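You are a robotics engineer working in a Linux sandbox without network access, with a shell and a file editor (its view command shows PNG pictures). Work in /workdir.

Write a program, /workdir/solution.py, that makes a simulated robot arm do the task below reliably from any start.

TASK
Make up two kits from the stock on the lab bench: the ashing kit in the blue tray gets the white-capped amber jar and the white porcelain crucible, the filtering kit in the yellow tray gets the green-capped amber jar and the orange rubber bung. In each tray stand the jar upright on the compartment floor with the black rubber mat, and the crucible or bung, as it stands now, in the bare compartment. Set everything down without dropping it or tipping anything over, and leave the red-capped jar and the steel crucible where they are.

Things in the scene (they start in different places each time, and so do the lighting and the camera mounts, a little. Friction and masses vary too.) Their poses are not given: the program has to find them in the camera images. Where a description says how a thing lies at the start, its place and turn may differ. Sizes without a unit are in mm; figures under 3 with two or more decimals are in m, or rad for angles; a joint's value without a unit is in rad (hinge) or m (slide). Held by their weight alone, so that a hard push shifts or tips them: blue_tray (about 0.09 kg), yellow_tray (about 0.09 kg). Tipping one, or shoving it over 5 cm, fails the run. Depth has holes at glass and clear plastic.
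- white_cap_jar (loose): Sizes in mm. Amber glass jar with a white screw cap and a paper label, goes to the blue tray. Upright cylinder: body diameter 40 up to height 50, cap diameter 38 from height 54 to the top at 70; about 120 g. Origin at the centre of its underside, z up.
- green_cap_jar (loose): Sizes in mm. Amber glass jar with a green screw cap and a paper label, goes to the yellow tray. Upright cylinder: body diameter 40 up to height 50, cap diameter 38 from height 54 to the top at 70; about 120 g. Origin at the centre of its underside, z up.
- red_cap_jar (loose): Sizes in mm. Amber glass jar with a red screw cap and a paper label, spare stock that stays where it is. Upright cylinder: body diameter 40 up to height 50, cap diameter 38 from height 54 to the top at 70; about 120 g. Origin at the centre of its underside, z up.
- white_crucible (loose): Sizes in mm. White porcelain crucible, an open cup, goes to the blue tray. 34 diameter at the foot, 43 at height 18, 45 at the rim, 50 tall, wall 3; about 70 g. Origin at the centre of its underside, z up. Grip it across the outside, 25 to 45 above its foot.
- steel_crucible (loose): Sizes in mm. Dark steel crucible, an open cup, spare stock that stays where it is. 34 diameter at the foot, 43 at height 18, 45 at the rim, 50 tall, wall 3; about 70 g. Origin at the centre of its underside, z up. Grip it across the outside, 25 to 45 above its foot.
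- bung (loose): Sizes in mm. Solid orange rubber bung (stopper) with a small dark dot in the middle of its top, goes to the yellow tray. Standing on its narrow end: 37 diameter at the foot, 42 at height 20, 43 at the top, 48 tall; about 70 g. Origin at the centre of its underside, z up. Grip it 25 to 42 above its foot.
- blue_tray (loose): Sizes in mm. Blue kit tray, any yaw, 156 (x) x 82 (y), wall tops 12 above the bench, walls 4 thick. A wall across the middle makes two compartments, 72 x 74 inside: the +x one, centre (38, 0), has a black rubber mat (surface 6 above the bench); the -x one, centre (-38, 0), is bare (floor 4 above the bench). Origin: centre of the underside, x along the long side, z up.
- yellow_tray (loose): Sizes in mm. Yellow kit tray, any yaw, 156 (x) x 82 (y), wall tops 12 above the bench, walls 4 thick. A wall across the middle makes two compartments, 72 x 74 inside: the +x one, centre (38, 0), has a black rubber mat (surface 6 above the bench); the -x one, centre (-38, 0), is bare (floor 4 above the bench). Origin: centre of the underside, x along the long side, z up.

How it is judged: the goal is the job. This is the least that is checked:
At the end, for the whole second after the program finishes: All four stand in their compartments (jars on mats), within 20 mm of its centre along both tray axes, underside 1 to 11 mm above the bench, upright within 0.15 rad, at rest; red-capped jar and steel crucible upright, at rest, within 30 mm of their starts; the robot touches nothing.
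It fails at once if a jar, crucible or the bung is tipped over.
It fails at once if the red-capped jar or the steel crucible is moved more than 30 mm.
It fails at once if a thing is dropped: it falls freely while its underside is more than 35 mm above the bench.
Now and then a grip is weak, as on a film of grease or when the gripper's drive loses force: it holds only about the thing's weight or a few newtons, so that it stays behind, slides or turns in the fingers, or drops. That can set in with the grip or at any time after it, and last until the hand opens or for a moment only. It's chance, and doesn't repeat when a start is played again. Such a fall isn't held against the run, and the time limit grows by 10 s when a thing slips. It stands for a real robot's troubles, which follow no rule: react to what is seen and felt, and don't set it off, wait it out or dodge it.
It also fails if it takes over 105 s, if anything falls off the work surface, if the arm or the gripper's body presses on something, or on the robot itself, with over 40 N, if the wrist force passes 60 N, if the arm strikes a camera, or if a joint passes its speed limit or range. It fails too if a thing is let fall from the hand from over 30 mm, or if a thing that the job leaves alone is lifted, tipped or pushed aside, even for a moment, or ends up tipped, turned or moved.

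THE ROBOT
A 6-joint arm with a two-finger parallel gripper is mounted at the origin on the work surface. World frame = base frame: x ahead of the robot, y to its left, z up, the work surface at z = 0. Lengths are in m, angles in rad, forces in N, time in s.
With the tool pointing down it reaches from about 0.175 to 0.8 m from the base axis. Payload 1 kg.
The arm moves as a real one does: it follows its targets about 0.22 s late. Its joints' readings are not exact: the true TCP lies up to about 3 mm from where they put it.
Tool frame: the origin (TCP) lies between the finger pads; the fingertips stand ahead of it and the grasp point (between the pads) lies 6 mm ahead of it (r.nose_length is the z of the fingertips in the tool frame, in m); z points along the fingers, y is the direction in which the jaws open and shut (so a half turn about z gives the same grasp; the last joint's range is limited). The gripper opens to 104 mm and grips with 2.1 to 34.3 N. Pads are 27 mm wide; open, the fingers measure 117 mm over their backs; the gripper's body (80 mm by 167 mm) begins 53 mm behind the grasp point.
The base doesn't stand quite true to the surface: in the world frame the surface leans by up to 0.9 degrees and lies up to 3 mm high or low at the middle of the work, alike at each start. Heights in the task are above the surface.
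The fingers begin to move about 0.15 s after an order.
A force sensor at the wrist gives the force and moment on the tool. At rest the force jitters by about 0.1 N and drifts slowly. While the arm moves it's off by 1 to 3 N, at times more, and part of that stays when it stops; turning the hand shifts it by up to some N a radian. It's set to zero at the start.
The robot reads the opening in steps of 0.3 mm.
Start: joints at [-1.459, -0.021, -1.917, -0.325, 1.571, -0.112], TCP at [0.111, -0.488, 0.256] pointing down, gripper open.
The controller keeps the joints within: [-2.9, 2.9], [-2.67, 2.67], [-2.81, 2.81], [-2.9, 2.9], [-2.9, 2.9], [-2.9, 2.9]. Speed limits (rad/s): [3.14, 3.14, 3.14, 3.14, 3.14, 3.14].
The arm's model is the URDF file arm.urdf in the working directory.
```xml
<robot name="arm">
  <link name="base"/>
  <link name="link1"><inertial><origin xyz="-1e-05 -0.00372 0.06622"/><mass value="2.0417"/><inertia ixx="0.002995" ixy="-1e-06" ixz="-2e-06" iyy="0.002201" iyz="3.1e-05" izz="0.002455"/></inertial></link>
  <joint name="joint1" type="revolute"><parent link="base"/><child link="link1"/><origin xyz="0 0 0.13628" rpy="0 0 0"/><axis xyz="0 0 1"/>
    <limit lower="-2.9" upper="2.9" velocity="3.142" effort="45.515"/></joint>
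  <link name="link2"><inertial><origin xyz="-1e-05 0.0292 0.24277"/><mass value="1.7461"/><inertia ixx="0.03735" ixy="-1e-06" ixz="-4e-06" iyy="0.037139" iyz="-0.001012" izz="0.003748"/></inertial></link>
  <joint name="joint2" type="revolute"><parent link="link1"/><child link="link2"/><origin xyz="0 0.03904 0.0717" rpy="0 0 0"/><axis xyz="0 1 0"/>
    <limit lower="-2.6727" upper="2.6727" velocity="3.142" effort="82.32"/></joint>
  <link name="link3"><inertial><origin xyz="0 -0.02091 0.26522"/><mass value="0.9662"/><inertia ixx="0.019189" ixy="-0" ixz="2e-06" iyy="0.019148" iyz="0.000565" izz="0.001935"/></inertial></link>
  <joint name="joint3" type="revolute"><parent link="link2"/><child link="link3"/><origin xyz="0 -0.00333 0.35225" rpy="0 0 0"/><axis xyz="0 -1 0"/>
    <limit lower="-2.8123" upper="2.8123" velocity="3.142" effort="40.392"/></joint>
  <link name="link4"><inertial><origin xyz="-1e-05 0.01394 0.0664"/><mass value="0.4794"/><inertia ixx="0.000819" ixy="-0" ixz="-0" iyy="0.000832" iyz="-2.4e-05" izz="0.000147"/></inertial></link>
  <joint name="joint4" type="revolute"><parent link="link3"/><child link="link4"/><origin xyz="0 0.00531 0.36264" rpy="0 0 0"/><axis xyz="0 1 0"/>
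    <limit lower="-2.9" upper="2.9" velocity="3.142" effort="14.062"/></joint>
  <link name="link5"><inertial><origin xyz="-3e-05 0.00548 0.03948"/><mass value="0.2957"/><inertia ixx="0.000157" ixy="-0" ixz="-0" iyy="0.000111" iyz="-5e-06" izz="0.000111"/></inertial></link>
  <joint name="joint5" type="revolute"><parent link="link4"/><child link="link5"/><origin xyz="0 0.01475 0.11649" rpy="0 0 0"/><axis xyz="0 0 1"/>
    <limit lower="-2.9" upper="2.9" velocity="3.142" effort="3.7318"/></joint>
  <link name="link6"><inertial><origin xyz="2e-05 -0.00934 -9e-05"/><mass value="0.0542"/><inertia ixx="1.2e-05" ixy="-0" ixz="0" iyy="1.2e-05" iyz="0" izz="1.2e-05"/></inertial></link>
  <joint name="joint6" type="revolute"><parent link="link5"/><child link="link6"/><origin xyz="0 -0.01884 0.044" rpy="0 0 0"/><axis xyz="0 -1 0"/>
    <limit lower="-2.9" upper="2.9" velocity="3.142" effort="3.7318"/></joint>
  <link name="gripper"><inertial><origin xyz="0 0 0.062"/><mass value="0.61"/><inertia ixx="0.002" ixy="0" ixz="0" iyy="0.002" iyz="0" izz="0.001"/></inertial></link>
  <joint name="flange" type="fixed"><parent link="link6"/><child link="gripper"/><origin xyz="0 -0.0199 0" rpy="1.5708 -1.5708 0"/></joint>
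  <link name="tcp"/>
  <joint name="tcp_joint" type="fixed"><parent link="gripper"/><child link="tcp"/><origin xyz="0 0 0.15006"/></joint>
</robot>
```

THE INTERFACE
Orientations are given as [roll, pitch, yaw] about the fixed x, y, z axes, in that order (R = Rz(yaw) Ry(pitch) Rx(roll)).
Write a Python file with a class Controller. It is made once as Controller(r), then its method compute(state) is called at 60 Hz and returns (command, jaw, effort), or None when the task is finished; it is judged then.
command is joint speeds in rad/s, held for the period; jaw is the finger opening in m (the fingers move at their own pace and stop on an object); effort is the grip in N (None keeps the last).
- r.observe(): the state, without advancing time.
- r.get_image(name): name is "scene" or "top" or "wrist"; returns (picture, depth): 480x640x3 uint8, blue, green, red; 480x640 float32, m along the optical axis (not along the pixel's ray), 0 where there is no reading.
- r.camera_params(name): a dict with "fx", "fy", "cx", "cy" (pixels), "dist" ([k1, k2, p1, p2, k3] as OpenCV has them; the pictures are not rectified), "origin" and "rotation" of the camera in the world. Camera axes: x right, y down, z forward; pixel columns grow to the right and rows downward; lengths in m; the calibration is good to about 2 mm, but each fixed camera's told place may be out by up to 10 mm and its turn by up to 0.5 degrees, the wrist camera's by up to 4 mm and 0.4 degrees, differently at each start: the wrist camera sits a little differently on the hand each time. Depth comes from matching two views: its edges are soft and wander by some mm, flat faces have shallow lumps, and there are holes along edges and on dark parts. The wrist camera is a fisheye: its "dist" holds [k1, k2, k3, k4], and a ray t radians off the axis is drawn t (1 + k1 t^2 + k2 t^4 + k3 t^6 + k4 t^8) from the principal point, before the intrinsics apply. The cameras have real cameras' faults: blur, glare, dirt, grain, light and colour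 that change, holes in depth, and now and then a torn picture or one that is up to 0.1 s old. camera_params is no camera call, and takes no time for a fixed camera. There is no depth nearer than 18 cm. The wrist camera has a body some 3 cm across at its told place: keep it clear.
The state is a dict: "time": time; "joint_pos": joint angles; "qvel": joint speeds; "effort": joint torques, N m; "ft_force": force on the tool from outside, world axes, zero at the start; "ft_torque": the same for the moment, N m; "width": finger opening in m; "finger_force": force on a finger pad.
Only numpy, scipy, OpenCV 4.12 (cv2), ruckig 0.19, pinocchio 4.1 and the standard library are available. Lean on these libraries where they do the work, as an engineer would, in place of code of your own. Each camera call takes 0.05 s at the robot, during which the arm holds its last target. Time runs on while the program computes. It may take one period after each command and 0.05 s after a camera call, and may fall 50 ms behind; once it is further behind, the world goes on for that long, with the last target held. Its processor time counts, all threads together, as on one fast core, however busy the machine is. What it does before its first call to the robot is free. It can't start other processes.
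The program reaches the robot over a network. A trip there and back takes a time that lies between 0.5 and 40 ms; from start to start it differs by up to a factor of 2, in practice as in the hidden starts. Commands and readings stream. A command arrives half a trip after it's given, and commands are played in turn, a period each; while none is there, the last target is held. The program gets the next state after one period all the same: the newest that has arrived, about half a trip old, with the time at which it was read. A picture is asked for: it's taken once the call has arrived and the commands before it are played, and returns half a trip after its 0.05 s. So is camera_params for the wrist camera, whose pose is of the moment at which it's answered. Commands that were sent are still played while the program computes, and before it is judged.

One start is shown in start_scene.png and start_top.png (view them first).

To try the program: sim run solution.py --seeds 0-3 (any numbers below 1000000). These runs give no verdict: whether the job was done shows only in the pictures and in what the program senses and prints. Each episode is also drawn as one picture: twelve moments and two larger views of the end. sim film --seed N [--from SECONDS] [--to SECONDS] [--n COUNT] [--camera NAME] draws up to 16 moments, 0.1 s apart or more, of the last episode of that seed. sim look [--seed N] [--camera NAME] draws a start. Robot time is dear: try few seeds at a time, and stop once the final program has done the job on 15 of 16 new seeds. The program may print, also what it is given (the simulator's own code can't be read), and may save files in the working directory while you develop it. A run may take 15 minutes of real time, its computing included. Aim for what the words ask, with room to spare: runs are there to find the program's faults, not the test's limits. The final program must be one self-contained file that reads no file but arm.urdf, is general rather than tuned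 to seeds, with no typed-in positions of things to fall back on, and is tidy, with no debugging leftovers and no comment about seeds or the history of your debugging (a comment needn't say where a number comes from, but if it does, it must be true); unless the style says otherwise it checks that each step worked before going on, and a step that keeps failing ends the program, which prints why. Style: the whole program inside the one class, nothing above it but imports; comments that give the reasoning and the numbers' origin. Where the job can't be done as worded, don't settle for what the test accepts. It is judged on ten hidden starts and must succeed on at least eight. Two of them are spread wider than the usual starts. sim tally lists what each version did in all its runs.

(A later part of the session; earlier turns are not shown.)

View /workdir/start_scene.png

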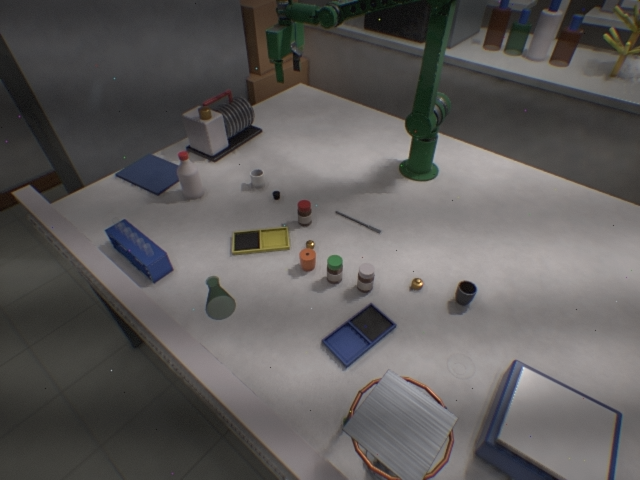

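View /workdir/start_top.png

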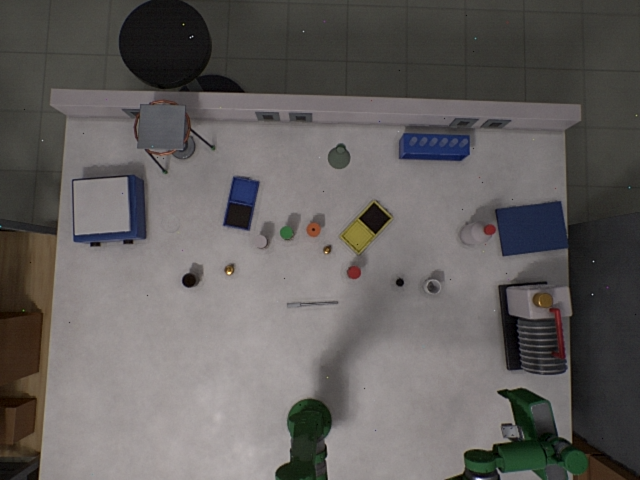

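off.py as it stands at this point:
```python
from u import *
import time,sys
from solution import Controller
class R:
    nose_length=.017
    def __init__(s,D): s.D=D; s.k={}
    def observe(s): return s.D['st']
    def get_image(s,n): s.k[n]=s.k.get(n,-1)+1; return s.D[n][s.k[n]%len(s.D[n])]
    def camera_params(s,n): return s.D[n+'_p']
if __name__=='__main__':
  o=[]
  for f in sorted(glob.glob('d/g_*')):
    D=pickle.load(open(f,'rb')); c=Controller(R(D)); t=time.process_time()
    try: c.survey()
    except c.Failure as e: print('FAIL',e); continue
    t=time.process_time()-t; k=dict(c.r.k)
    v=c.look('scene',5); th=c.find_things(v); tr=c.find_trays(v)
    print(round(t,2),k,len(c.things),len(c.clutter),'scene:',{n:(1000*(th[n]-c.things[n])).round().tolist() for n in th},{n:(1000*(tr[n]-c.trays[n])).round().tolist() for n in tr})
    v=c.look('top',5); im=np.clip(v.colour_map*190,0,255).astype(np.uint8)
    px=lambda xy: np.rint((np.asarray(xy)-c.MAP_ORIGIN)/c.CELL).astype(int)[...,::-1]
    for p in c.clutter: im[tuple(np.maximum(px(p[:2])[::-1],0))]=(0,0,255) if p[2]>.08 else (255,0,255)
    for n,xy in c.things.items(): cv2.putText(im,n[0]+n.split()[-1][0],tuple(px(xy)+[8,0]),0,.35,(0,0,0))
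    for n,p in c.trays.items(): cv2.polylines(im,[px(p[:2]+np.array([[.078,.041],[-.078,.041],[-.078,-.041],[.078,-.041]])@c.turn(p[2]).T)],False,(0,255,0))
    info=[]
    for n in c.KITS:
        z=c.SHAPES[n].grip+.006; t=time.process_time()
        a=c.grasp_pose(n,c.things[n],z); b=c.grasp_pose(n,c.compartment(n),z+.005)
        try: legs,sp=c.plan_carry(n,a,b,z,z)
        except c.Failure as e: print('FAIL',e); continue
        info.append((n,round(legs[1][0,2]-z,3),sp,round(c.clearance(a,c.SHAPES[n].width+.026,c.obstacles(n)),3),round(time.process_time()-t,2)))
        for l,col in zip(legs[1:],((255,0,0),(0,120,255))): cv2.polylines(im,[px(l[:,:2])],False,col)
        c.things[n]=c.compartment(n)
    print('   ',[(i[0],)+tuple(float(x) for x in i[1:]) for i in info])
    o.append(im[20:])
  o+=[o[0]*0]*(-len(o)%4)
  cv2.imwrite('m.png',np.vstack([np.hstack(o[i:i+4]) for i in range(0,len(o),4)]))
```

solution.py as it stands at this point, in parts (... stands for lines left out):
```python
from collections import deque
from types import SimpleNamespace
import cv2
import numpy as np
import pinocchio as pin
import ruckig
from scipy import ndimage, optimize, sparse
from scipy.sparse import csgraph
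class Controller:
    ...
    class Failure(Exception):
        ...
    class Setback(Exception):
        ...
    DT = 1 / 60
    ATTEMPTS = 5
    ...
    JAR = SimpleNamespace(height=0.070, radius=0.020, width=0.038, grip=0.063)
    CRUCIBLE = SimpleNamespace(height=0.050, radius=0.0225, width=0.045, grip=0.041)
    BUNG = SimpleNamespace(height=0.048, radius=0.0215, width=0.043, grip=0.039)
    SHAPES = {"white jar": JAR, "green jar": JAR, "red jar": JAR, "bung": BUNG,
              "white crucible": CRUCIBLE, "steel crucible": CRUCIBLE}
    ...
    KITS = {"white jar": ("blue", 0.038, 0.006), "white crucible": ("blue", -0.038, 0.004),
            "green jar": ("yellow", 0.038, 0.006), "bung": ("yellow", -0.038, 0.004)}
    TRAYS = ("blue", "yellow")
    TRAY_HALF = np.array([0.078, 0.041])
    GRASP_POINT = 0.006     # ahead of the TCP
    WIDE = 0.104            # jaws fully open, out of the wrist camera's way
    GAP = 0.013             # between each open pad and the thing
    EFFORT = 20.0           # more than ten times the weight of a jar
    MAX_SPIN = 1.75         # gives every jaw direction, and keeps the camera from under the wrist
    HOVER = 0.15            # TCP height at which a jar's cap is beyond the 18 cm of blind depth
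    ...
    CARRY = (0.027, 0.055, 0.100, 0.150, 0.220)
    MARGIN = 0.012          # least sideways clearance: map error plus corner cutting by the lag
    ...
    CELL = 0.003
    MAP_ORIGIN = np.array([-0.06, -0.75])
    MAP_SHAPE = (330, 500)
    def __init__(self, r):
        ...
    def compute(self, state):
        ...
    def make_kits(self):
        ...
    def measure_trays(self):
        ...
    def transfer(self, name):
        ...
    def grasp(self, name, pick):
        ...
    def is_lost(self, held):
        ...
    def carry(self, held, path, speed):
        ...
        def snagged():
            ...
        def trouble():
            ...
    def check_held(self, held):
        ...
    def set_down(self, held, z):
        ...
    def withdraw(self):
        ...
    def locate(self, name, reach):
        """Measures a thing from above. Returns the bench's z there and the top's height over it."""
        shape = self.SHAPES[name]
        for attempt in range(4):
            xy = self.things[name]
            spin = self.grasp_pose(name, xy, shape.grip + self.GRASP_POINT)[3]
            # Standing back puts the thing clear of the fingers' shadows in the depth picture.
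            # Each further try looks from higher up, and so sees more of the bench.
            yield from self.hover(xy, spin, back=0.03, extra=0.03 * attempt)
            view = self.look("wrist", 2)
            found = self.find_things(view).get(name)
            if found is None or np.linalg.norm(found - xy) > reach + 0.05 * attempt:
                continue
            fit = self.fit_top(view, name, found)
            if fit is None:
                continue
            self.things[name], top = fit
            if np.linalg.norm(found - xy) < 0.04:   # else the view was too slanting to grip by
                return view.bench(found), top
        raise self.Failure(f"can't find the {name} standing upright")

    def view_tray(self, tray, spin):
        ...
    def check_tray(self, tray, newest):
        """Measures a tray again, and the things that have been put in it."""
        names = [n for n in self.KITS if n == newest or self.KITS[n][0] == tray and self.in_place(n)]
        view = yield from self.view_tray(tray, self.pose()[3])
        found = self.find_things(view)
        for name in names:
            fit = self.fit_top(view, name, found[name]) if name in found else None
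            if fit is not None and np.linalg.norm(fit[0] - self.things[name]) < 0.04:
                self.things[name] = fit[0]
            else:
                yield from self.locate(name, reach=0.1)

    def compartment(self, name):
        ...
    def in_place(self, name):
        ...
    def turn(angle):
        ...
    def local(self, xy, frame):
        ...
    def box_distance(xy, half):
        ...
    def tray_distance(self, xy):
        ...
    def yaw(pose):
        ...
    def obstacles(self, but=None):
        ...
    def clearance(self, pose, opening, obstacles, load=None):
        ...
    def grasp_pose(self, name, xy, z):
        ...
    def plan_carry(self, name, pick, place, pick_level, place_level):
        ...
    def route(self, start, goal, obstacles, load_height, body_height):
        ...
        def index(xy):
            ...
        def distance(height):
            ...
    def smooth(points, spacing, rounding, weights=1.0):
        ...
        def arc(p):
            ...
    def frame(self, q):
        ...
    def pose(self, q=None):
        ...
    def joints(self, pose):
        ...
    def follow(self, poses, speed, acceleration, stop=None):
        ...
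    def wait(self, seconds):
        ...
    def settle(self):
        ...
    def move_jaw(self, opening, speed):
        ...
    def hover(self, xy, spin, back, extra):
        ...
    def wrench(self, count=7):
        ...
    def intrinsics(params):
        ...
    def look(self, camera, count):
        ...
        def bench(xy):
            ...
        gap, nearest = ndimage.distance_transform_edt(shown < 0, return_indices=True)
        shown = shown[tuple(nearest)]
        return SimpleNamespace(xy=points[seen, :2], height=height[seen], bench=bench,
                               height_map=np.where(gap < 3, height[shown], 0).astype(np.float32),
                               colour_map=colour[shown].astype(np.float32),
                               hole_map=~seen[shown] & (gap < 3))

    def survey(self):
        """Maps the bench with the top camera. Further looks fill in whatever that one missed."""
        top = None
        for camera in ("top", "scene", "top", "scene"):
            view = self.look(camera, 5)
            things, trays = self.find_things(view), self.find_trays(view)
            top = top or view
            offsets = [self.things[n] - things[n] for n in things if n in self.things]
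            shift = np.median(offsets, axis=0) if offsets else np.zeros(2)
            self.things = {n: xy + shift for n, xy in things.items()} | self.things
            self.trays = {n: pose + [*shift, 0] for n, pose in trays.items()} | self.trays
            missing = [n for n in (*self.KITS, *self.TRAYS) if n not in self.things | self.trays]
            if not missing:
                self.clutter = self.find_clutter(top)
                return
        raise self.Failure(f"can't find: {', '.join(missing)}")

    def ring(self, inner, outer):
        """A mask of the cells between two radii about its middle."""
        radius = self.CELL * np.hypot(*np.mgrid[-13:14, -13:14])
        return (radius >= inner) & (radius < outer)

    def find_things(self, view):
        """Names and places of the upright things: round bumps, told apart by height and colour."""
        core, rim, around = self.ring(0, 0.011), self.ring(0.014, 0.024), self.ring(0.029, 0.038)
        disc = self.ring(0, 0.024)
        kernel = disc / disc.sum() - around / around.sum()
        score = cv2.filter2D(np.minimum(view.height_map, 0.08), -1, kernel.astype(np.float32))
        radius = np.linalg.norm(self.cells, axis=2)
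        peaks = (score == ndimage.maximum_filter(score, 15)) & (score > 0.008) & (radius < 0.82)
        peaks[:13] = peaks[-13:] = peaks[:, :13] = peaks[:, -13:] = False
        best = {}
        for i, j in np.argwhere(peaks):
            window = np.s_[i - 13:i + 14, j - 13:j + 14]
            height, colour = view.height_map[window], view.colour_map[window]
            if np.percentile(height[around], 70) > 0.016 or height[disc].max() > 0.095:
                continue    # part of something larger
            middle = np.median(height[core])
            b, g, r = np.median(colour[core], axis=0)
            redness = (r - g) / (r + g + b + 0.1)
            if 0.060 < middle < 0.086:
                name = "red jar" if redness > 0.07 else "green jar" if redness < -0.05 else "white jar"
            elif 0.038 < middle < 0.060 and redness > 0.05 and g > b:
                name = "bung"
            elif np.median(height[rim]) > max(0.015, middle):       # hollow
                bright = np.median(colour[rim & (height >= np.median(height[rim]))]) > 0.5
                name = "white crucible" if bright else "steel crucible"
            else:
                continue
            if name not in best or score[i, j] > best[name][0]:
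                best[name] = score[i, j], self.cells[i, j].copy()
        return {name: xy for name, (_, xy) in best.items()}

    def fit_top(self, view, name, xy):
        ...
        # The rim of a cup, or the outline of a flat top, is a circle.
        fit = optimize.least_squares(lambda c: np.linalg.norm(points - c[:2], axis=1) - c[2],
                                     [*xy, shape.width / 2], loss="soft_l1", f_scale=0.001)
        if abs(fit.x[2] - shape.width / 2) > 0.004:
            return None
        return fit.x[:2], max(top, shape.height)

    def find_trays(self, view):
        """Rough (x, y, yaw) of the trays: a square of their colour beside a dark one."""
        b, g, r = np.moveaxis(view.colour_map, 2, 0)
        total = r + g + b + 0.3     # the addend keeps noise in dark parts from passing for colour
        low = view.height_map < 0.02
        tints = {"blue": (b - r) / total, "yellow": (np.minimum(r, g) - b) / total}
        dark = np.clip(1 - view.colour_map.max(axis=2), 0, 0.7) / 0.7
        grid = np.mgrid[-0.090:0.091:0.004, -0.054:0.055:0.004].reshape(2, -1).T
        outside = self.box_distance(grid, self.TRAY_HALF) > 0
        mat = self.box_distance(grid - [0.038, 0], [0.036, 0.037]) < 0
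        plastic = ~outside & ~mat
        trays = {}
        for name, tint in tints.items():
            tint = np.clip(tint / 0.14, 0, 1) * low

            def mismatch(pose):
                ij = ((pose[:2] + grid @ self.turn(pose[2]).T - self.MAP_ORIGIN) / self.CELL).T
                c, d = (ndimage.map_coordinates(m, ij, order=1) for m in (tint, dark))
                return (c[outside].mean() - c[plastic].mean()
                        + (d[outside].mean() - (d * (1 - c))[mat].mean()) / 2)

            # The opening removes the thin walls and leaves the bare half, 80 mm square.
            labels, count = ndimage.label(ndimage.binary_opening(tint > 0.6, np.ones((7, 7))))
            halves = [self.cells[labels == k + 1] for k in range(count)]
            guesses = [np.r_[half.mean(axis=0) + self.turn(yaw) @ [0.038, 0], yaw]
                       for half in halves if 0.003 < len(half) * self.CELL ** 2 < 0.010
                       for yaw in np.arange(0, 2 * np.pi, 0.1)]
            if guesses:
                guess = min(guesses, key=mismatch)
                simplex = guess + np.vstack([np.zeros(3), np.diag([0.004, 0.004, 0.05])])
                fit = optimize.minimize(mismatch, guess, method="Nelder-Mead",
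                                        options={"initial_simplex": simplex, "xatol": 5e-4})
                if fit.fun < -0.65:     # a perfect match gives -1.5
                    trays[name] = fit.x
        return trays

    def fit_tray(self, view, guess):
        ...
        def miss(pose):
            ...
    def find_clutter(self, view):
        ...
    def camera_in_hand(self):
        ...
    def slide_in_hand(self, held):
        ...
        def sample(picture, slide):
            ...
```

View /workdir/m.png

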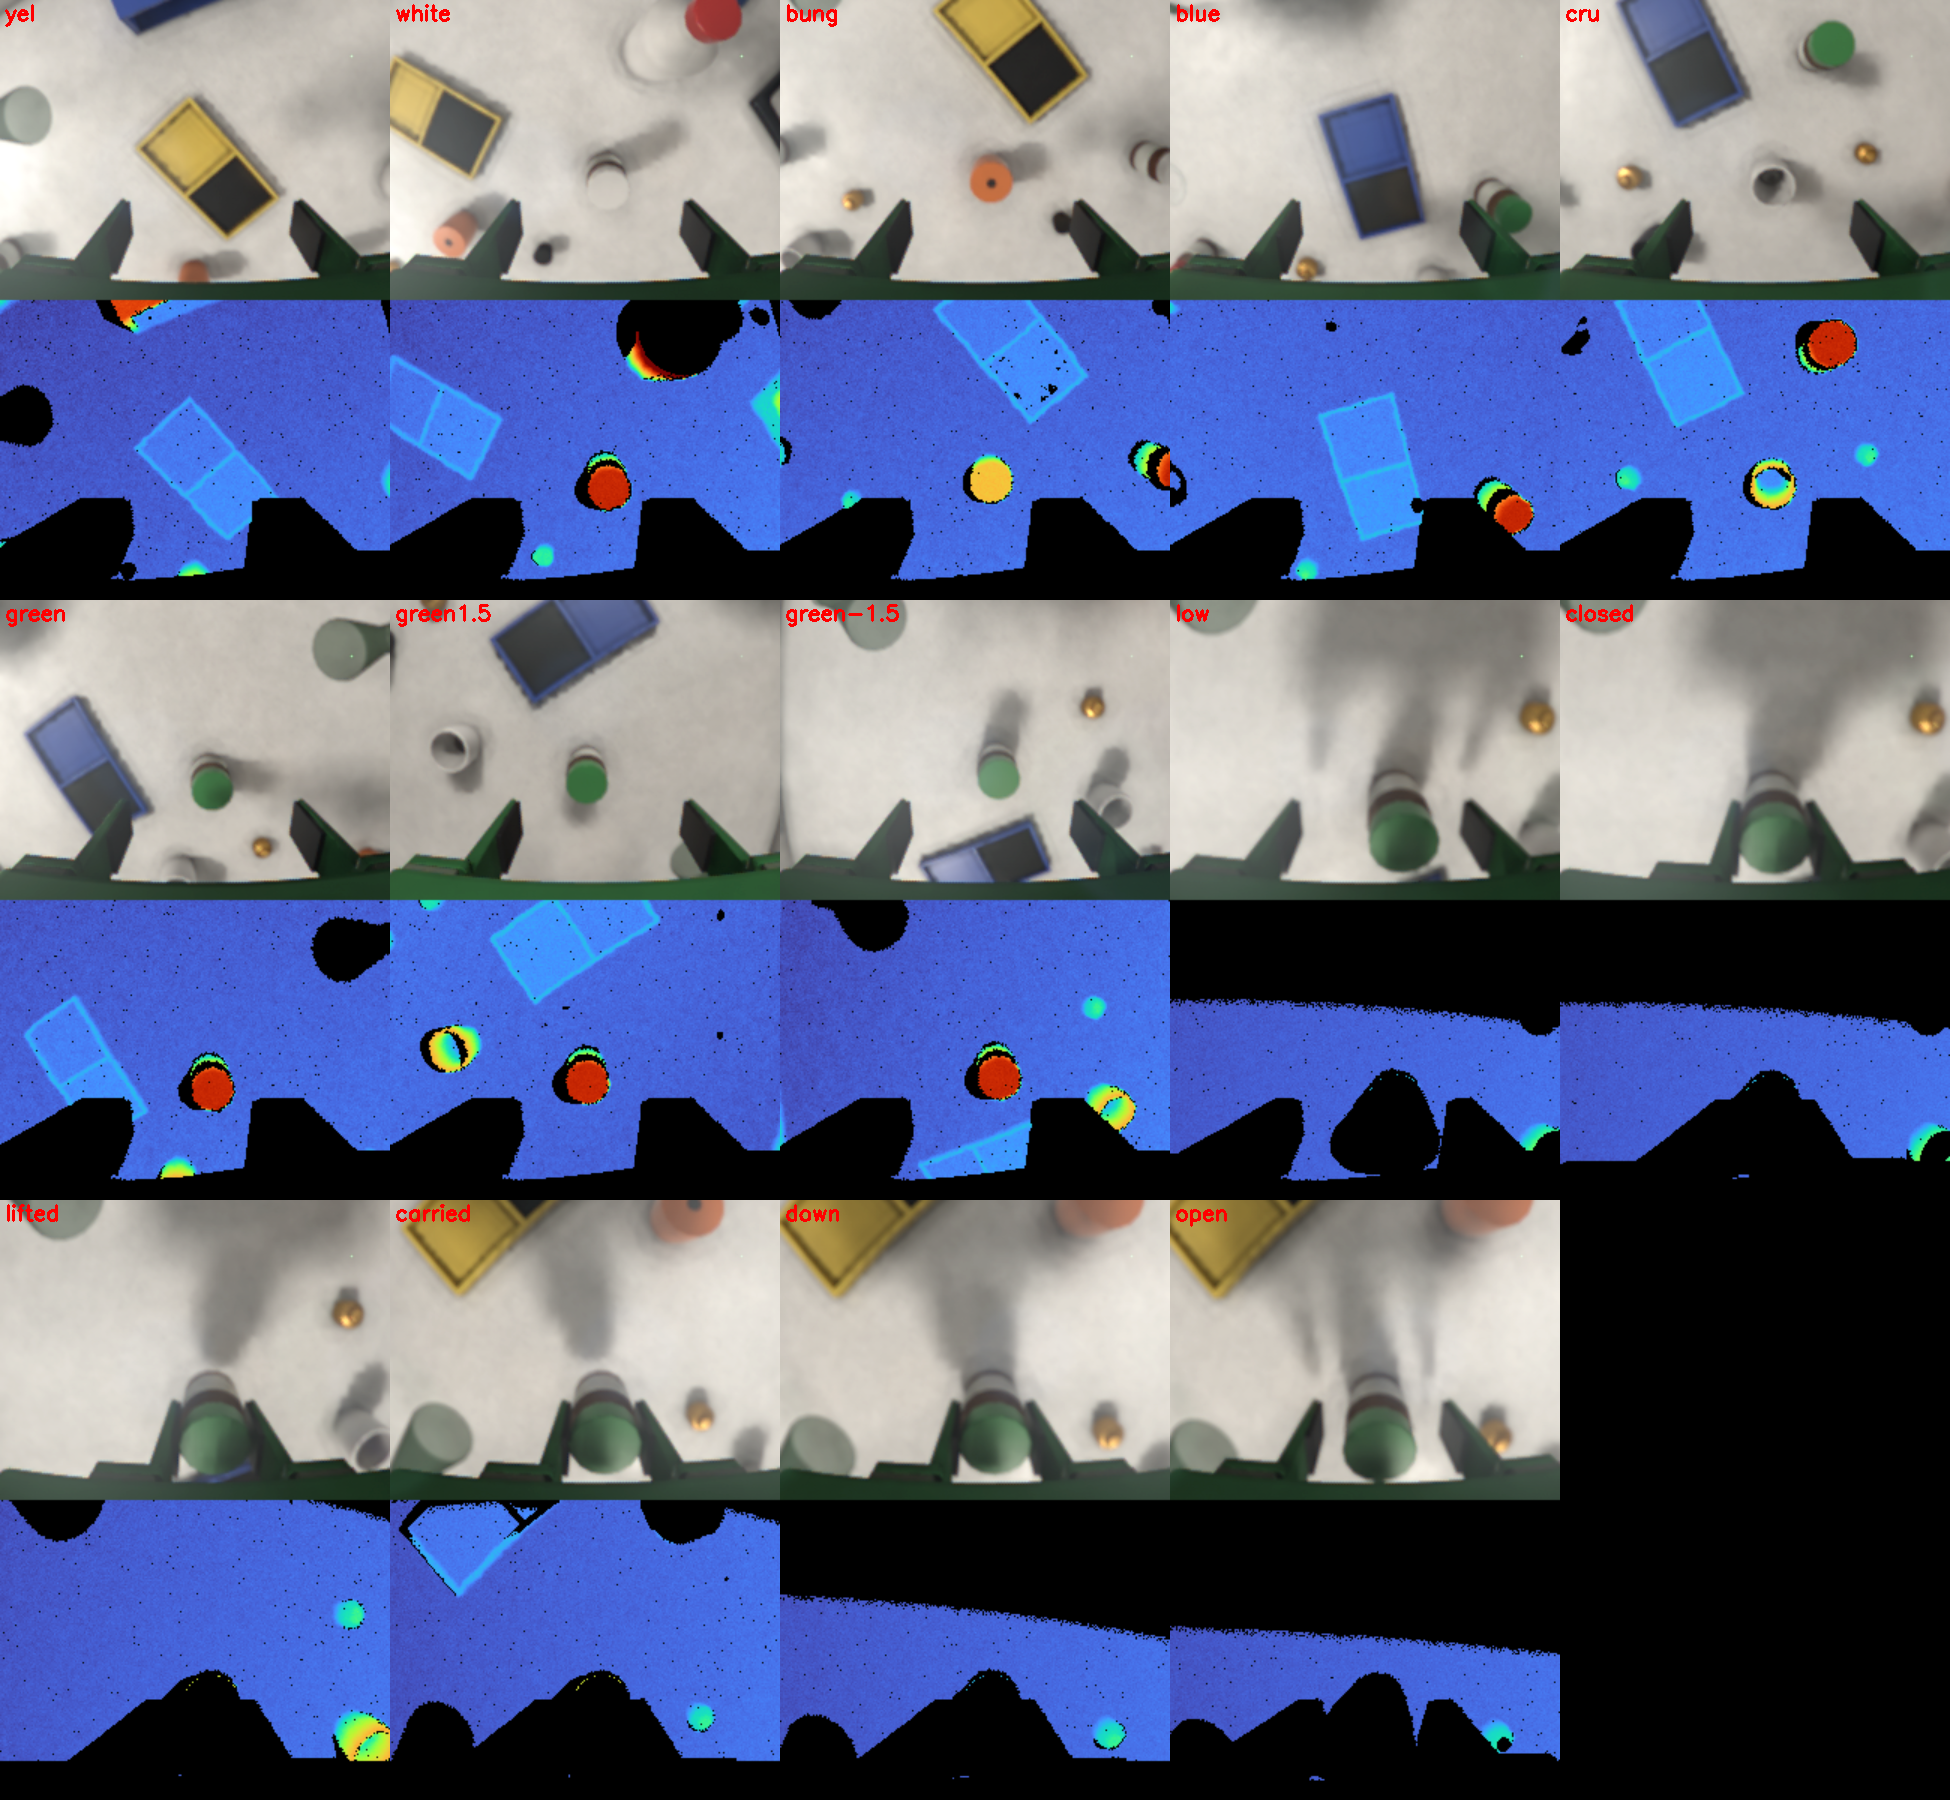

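```bash
cd /workdir; cat > ed1.py <<'E'
import re
s=open('solution.py').read()
def between(a,b,new):
    global s
    i=s.index(a); j=s.index(b,i); s=s[:i]+new+s[j:]
def rep(a,b):
    global s
    assert s.count(a)==1,a; s=s.replace(a,b)
between('    def survey(self):','    def ring(','''    def survey(self):
        """Maps the bench with the top camera, or failing that with the slanting one."""
        for camera in ("top", "top", "scene", "top", "scene"):
            view = self.look(camera, 5)
            self.things = self.name_things(self.find_bumps(view))
            self.trays = self.find_trays(view)
            missing = [n for n in (*self.SHAPES, *self.TRAYS) if n not in self.things | self.trays]
            if not missing:
                self.clutter = self.find_clutter(view)
                return
        raise self.Failure(f"can't make out: {', '.join(missing)}")

''')
between('    def find_things(','    def find_trays(','''    def find_bumps(self, view):
        """The upright things in a view, clearest first: round bumps, told apart by their heights."""
        core, rim, around = self.ring(0, 0.011), self.ring(0.014, 0.024), self.ring(0.029, 0.038)
        disc = self.ring(0, 0.024)
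        kernel = disc / disc.sum() - around / around.sum()
        score = cv2.filter2D(np.minimum(view.height_map, 0.08), -1, kernel.astype(np.float32))
        radius = np.linalg.norm(self.cells, axis=2)
        peaks = (score == ndimage.maximum_filter(score, 15)) & (score > 0.007) & (radius < 0.82)
        peaks[:13] = peaks[-13:] = peaks[:, :13] = peaks[:, -13:] = False
        bumps = []
        for i, j in np.argwhere(peaks)[np.argsort(-score[peaks])]:
            window = np.s_[i - 13:i + 14, j - 13:j + 14]
            height, colour = view.height_map[window], view.colour_map[window]
            if np.percentile(height[around], 70) > 0.016 or height[disc].max() > 0.095:
                continue    # part of something larger
            middle, edge = np.median(height[core]), np.median(height[rim])
            if edge < max(0.010, middle / 3):
                continue    # too narrow
            b, g, r = np.median(colour[core], axis=0)
            redness = (r - g) / (r + g + b + 0.1)
            if 0.060 < middle < 0.088:
                shape = self.JAR
            elif middle > 0.038 and redness > 0.04:
                shape = self.BUNG
            elif middle < edge:     # hollow; from afar, soft depth shows the rim at half its height
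                shape = self.CRUCIBLE
            else:
                continue
            upper = ~around & self.ring(0, 0.038) & (height > 0.6 * np.percentile(height[disc], 90))
            bumps.append(SimpleNamespace(shape=shape, xy=self.cells[window][upper].mean(axis=0),
                                         redness=redness, brightness=np.median(colour[disc])))
        return bumps

    def name_things(self, bumps):
        """Places by name. Things of one shape are ranked by colour, which glare and shade upset
        less than a fixed threshold; they stay unnamed unless all are there and clearly differ."""
        things = {}
        for names, cue in ((("green jar", "white jar", "red jar"), lambda b: b.redness / 0.05),
                           (("steel crucible", "white crucible"), lambda b: b.brightness / 0.12),
                           (("bung",), lambda b: 0)):
            alike = sorted([b for b in bumps if b.shape is self.SHAPES[names[0]]][:len(names)], key=cue)
            if len(alike) == len(names) and np.all(np.diff([cue(b) for b in alike]) > 1):
                things.update({name: b.xy for name, b in zip(names, alike)})
        return things

    def fit_thing(self, view, name, reach):
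        """Centre and height of a thing's top in a wrist view, or None if it isn't well seen.

        It is the bump of its shape nearest to where it was last, bar those that are other things.
        """
        shape = self.SHAPES[name]
        others = np.array([xy for n, xy in self.things.items() if n != name])
        places = [b.xy for b in self.find_bumps(view) if b.shape is shape
                  and np.linalg.norm(b.xy - self.things[name]) < reach
                  and np.linalg.norm(b.xy - others, axis=1).min() > 0.025]
        if not places:
            return None
        xy = min(places, key=lambda p: np.linalg.norm(p - self.things[name]))
        near = (np.linalg.norm(view.xy - xy, axis=1) < 0.031) & (view.height > 0.6 * shape.height)
        if near.sum() < 40:
            return None
        points, height = view.xy[near], view.height[near]
        hollow = shape is self.CRUCIBLE
        top = np.percentile(height, 95 if hollow else 60)
        points = points[height > top - 0.009]
        if not hollow:
            points = cv2.convexHull(points.astype(np.float32))[:, 0].astype(float)
        # The rim of a cup, or the outline of a flat top, is a circle.
        fit = optimize.least_squares(lambda c: np.linalg.norm(points - c[:2], axis=1) - c[2],
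                                     [*xy, shape.width / 2], loss="soft_l1", f_scale=0.001)
        if abs(fit.x[2] - shape.width / 2) > 0.004:
            return None
        return fit.x[:2], max(top, shape.height)

''')
rep("upper = ~around & self.ring(0, 0.038) & (","upper = self.ring(0, 0.029) & (")
between('            found = self.find_things(view).get(name)','        raise self.Failure(f"can\'t find the {name}','''            fit = self.fit_thing(view, name, reach + 0.05 * attempt)
            if fit is not None:
                self.things[name], top = fit
                if np.linalg.norm(fit[0] - xy) < 0.03:  # else the view was too slanting to grip by
                    return view.bench(fit[0]), top
''')
between('        found = self.find_things(view)\n','                self.things[name] = fit[0]','''        for name in names:
            fit = self.fit_thing(view, name, reach=0.04)
            if fit is not None:
''')
open('solution.py','w').write(s)
s=open('off.py').read()
rep("th=c.find_things(v); tr","B=c.find_bumps(v); th=c.name_things(B); tr")
between("    print(round(t,2)","    v=c.look('top'","    print(round(t,2),k,len(c.clutter),'scene:',len(th),len(tr),len(B),max(np.linalg.norm(th[n]-c.things[n]) for n in th).round(3))\n")
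rep("    px=lambda","    print('    ',[(b.shape.height,round(float(b.redness if b.shape.height!=.05 else b.brightness),2)) for b in c.find_bumps(v)])\n    px=lambda")
open('off.py','w').write(s)
E
python3 ed1.py; OMP_NUM_THREADS=1 python3 off.py
```

View /workdir/m.png

```text
1.09 {'top': 4} 6258 scene: 6 2 7 0.022
     [(0.07, 0.33), (0.07, -0.01), (0.07, -0.14), (0.048, 0.18), (0.05, 0.37), (0.05, 0.61)]
    [('white jar', 0.027, 0.12, 0.065, 0.18), ('white crucible', 0.027, 0.18, 0.031, 0.15), ('green jar', 0.027, 0.18, 0.053, 0.1), ('bung', 0.027, 0.18, 0.062, 0.12)]
0.84 {'top': 4} 5519 scene: 6 2 6 0.021
     [(0.07, -0.22), (0.07, 0.22), (0.07, 0.0), (0.048, 0.2), (0.05, 0.06), (0.05, 0.59)]
    [('white jar', 0.027, 0.12, 0.058, 0.44), ('white crucible', 0.027, 0.18, 0.058, 0.14), ('green jar', 0.027, 0.18, 0.068, 0.1), ('bung', 0.027, 0.18, 0.062, 0.08)]
0.64 {'top': 4} 6112 scene: 6 2 6 0.011
     [(0.07, -0.22), (0.07, 0.39), (0.07, 0.0), (0.048, 0.2), (0.05, 0.55), (0.05, 0.11)]
    [('white jar', 0.027, 0.12, 0.082, 0.11), ('white crucible', 0.027, 0.18, 0.032, 0.16), ('green jar', 0.027, 0.18, 0.1, 0.33), ('bung', 0.027, 0.18, 0.034, 0.07)]
0.47 {'top': 4} 6264 scene: 6 2 6 0.01
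     [(0.07, -0.01), (0.07, -0.18), (0.07, 0.32), (0.048, 0.21), (0.05, 0.62), (0.05, 0.15)]
    [('white jar', 0.027, 0.18, 0.049, 0.16), ('white crucible', 0.027, 0.18, 0.06, 0.11), ('green jar', 0.027, 0.18, 0.1, 0.11), ('bung', 0.027, 0.18, 0.042, 0.13)]
1.0 {'top': 4} 6077 scene: 4 2 5 0.009
     [(0.07, 0.0), (0.07, 0.36), (0.07, -0.14), (0.048, 0.18), (0.05, 0.74), (0.05, 0.26)]
    [('white jar', 0.027, 0.18, 0.029, 0.1), ('white crucible', 0.027, 0.18, 0.041, 0.12), ('green jar', 0.027, 0.12, 0.1, 0.14), ('bung', 0.027, 0.18, 0.032, 0.1)]
0.87 {'top': 4} 5957 scene: 6 2 6 0.018
     [(0.07, -0.12), (0.07, 0.0), (0.07, 0.32), (0.048, 0.21), (0.05, 0.36), (0.05, 0.64)]
    [('white jar', 0.027, 0.18, 0.1, 0.1), ('white crucible', 0.027, 0.18, 0.072, 0.06), ('green jar', 0.027, 0.18, 0.038, 0.05), ('bung', 0.027, 0.18, 0.049, 0.15)]
0.75 {'top': 4} 6100 scene: 6 2 7 0.015
     [(0.07, 0.38), (0.07, 0.0), (0.07, -0.21), (0.048, 0.17), (0.05, 0.11), (0.05, 0.62)]
    [('white jar', 0.027, 0.12, 0.031, 0.1), ('white crucible', 0.027, 0.18, 0.055, 0.08), ('green jar', 0.027, 0.18, 0.085, 0.12), ('bung', 0.027, 0.18, 0.069, 0.09)]
0.36 {'top': 4} 5816 scene: 6 1 6 0.006
     [(0.07, -0.0), (0.07, 0.37), (0.07, -0.14), (0.048, 0.21), (0.05, 0.58), (0.05, 0.17)]
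    [('white jar', 0.027, 0.12, 0.1, 0.08), ('white crucible', 0.027, 0.18, 0.055, 0.11), ('green jar', 0.027, 0.12, 0.1, 0.09), ('bung', 0.027, 0.18, 0.031, 0.1)]
0.34 {'top': 4} 5722 scene: 4 2 5 0.022
     [(0.07, -0.19), (0.07, 0.28), (0.07, 0.0), (0.048, 0.18), (0.05, 0.22), (0.05, 0.72)]
    [('white jar', 0.027, 0.12, 0.055, 0.11), ('white crucible', 0.027, 0.18, 0.03, 0.08), ('green jar', 0.027, 0.18, 0.085, 0.06), ('bung', 0.027, 0.18, 0.054, 0.1)]
0.38 {'top': 4} 5881 scene: 6 2 6 0.014
     [(0.07, -0.2), (0.07, 0.28), (0.07, -0.0), (0.048, 0.2), (0.05, 0.11), (0.05, 0.64)]
    [('white jar', 0.027, 0.18, 0.039, 0.15), ('white crucible', 0.027, 0.18, 0.032, 0.19), ('green jar', 0.027, 0.18, 0.1, 0.07), ('bung', 0.027, 0.12, 0.019, 0.19)]
0.47 {'top': 4} 5989 scene: 5 2 6 0.015
     [(0.07, 0.35), (0.07, 0.0), (0.07, -0.13), (0.048, 0.2), (0.05, 0.14), (0.05, 0.73)]
    [('white jar', 0.027, 0.18, 0.034, 0.07), ('white crucible', 0.027, 0.18, 0.031, 0.1), ('green jar', 0.027, 0.12, 0.075, 0.13), ('bung', 0.027, 0.18, 0.084, 0.11)]
0.34 {'top': 4} 6521 scene: 6 2 7 0.015
     [(0.07, 0.22), (0.07, -0.0), (0.07, -0.14), (0.048, 0.17), (0.05, 0.29), (0.05, 0.72)]
    [('white jar', 0.027, 0.18, 0.03, 0.1), ('white crucible', 0.027, 0.18, 0.034, 0.1), ('green jar', 0.027, 0.12, 0.091, 0.1), ('bung', 0.027, 0.18, 0.053, 0.16)]
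0.63 {'top': 4} 6069 scene: 6 2 7 0.013
     [(0.07, -0.0), (0.07, -0.19), (0.07, 0.31), (0.048, 0.15), (0.05, 0.15), (0.05, 0.7)]
FAIL no room for the hand round the bung
    [('white jar', 0.027, 0.18, 0.046, 0.08), ('white crucible', 0.027, 0.18, 0.081, 0.11), ('green jar', 0.027, 0.12, 0.024, 0.33)]
0.99 {'top': 4} 5584 scene: 6 2 6 0.463
     [(0.07, 0.34), (0.07, -0.08), (0.07, -0.0), (0.048, 0.19), (0.05, 0.13), (0.05, 0.68)]
    [('white jar', 0.027, 0.18, 0.092, 0.86), ('white crucible', 0.027, 0.18, 0.034, 0.09), ('green jar', 0.027, 0.12, 0.061, 0.09), ('bung', 0.027, 0.18, 0.045, 0.1)]
```

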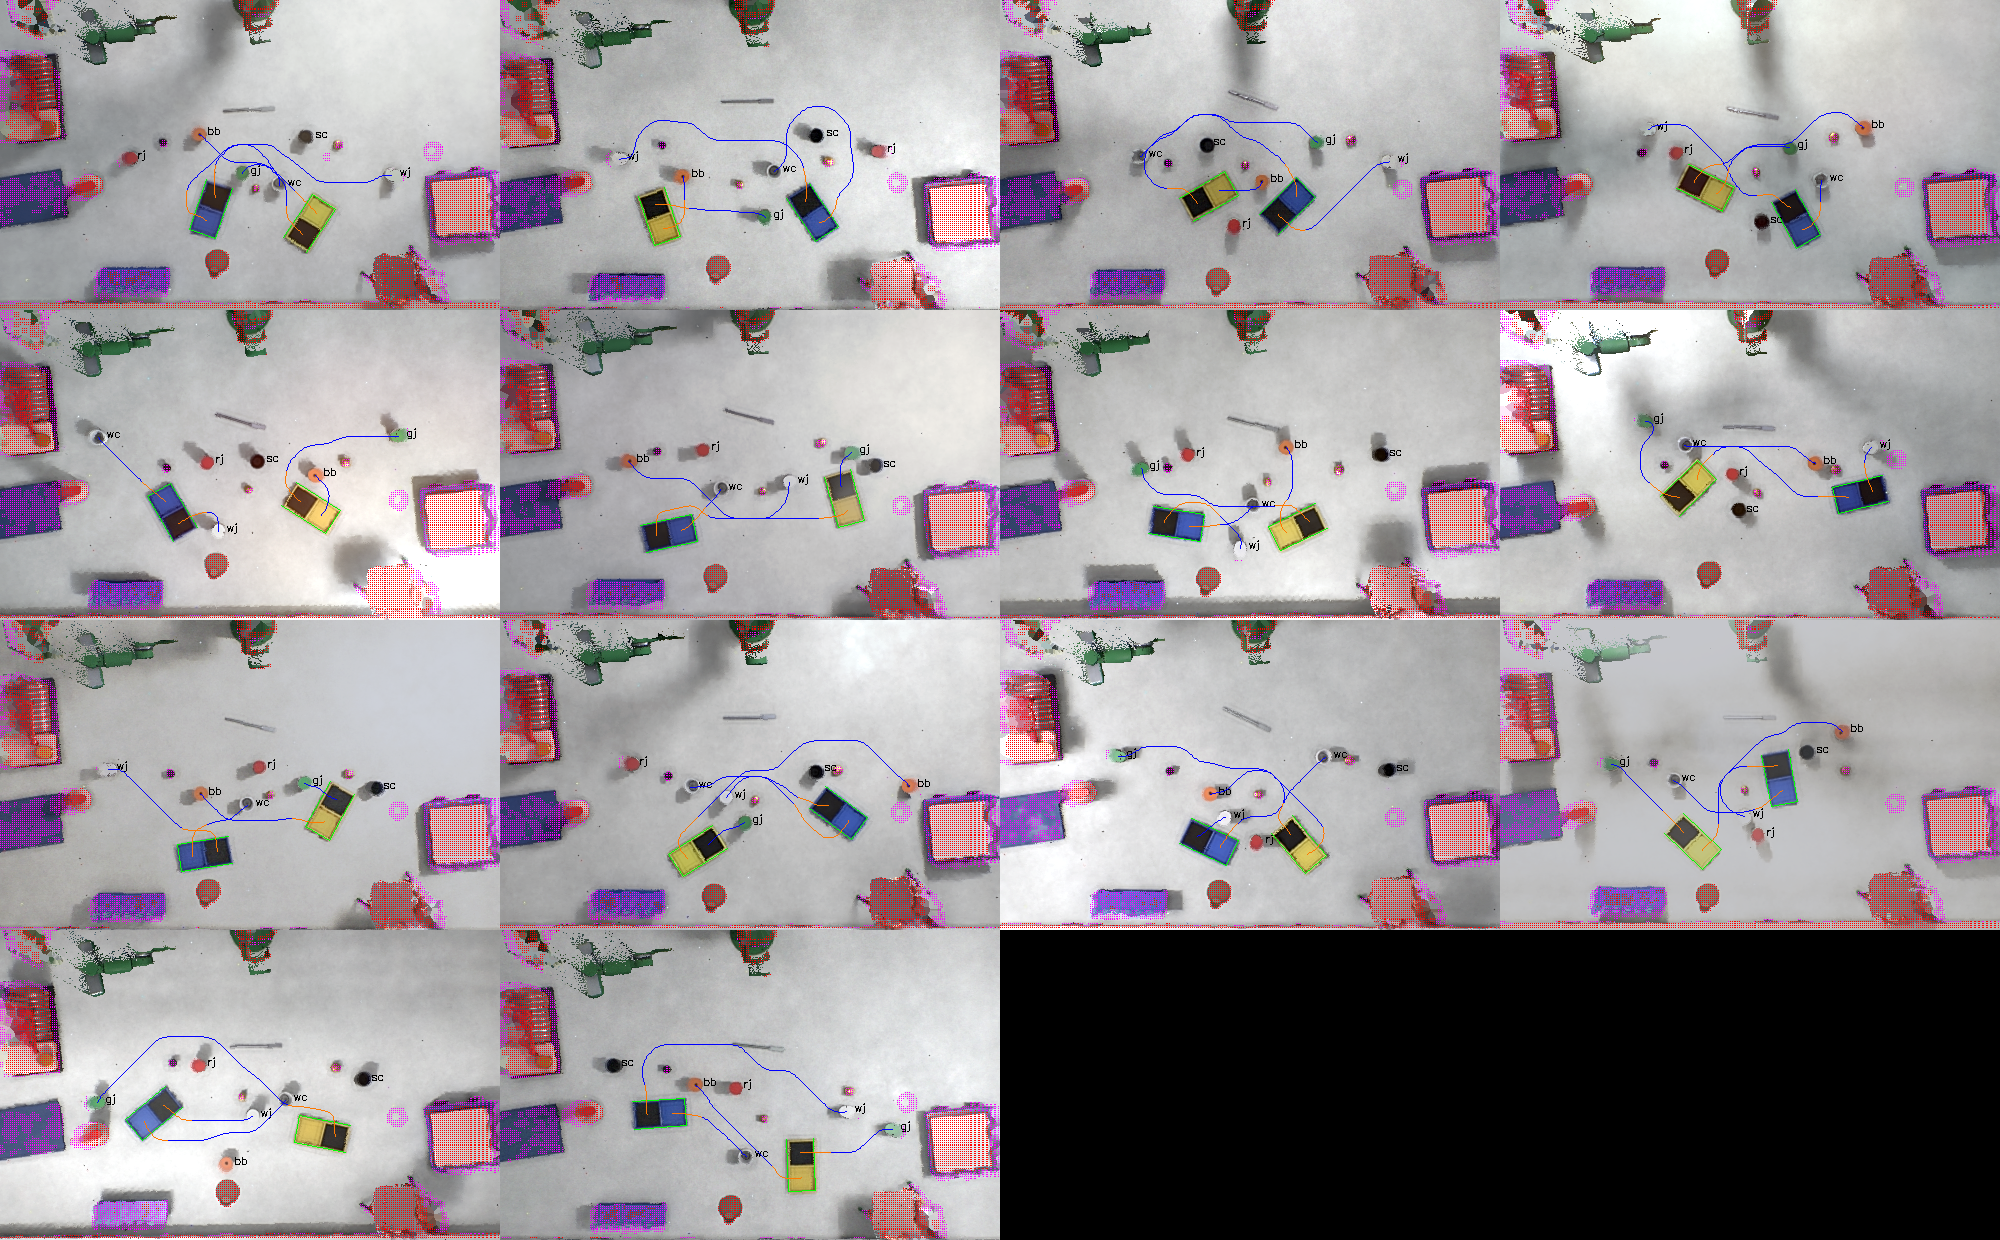

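```bash
cd /workdir; cat > v3.py <<'E'
from off import *
o=[]
for k in (1,12):
  D=pickle.load(open(sorted(glob.glob('d/g_*'))[k],'rb')); c=Controller(R(D)); c.survey()
  v=c.look('scene',5); p=D['scene_p']; im=D['scene'][0][0]
  t=c.look('top',5); sh=np.median([c.name_things(c.find_bumps(v))[n]-c.things[n] for n in c.things],0)
  fl=c.cells[t.hole_map&(np.linalg.norm(c.cells-[.78,-.09],axis=2)<.08)].mean(0)+sh
  bo=v.xy[(v.height>.15)&(np.linalg.norm(v.xy-[.55,-.5],axis=1)<.12)].mean(0)
  for xy in (fl,bo):
    d=xy-p['origin'][:2]; d/=np.linalg.norm(d); u=np.array([d[1],-d[0]])
    Z,S=np.mgrid[.22:-.04:-.0005,-.07:.07:.0005]
    P=np.dstack([xy+S[...,None]*u,Z+v.bench(xy)]).reshape(-1,3); Pc=(P-p['origin'])@RR(p)
    px=cv2.projectPoints(Pc,np.zeros(3),np.zeros(3),KK(p),p['dist'])[0].reshape(*Z.shape,2).astype(np.float32)
    a=cv2.remap(im,px,None,1)
    for z in range(0,22,2): y=int((.22-z/100)/.0005); cv2.line(a,(0,y),(20,y),(0,0,255)); cv2.putText(a,str(z),(22,y),0,.4,(0,0,255))
    o.append(a)
  m=np.linalg.norm(v.xy-bo,axis=1)<.06; print(v.height[m].max(), c.clutter[np.linalg.norm(c.clutter[:,:2]-bo+sh,axis=1)<.06,2].max())
cv2.imwrite('m.png',np.hstack(o))
D=pickle.load(open(sorted(glob.glob('d/g_*'))[13],'rb')); c=Controller(R(D)); print([(b.shape.height,b.xy.round(2),b.redness,b.brightness) for b in c.find_bumps(c.look('scene',5))])
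E
python3 v3.py
```

View /workdir/m.png

```text
0.15151525059593296 0.16163556277751923
0.15100061161936926 0.1617174595594406
[(0.07, array([ 0.46, -0.05]), np.float32(0.31211695), np.float32(0.52409637)), (0.07, array([0.53, 0.28]), np.float32(-0.004175921), np.float32(1.0882353)), (0.07, array([0.58, 0.42]), np.float32(-0.16237043), np.float32(0.5294118)), (0.048, array([ 0.45, -0.17]), np.float32(0.15438507), np.float32(0.60240966)), (0.05, array([ 0.66, -0.03]), np.float32(-0.001925921), np.float32(0.7705882)), (0.05, array([0.69, 0.36]), np.float32(0.0012161952), np.float32(1.0764706))]
```

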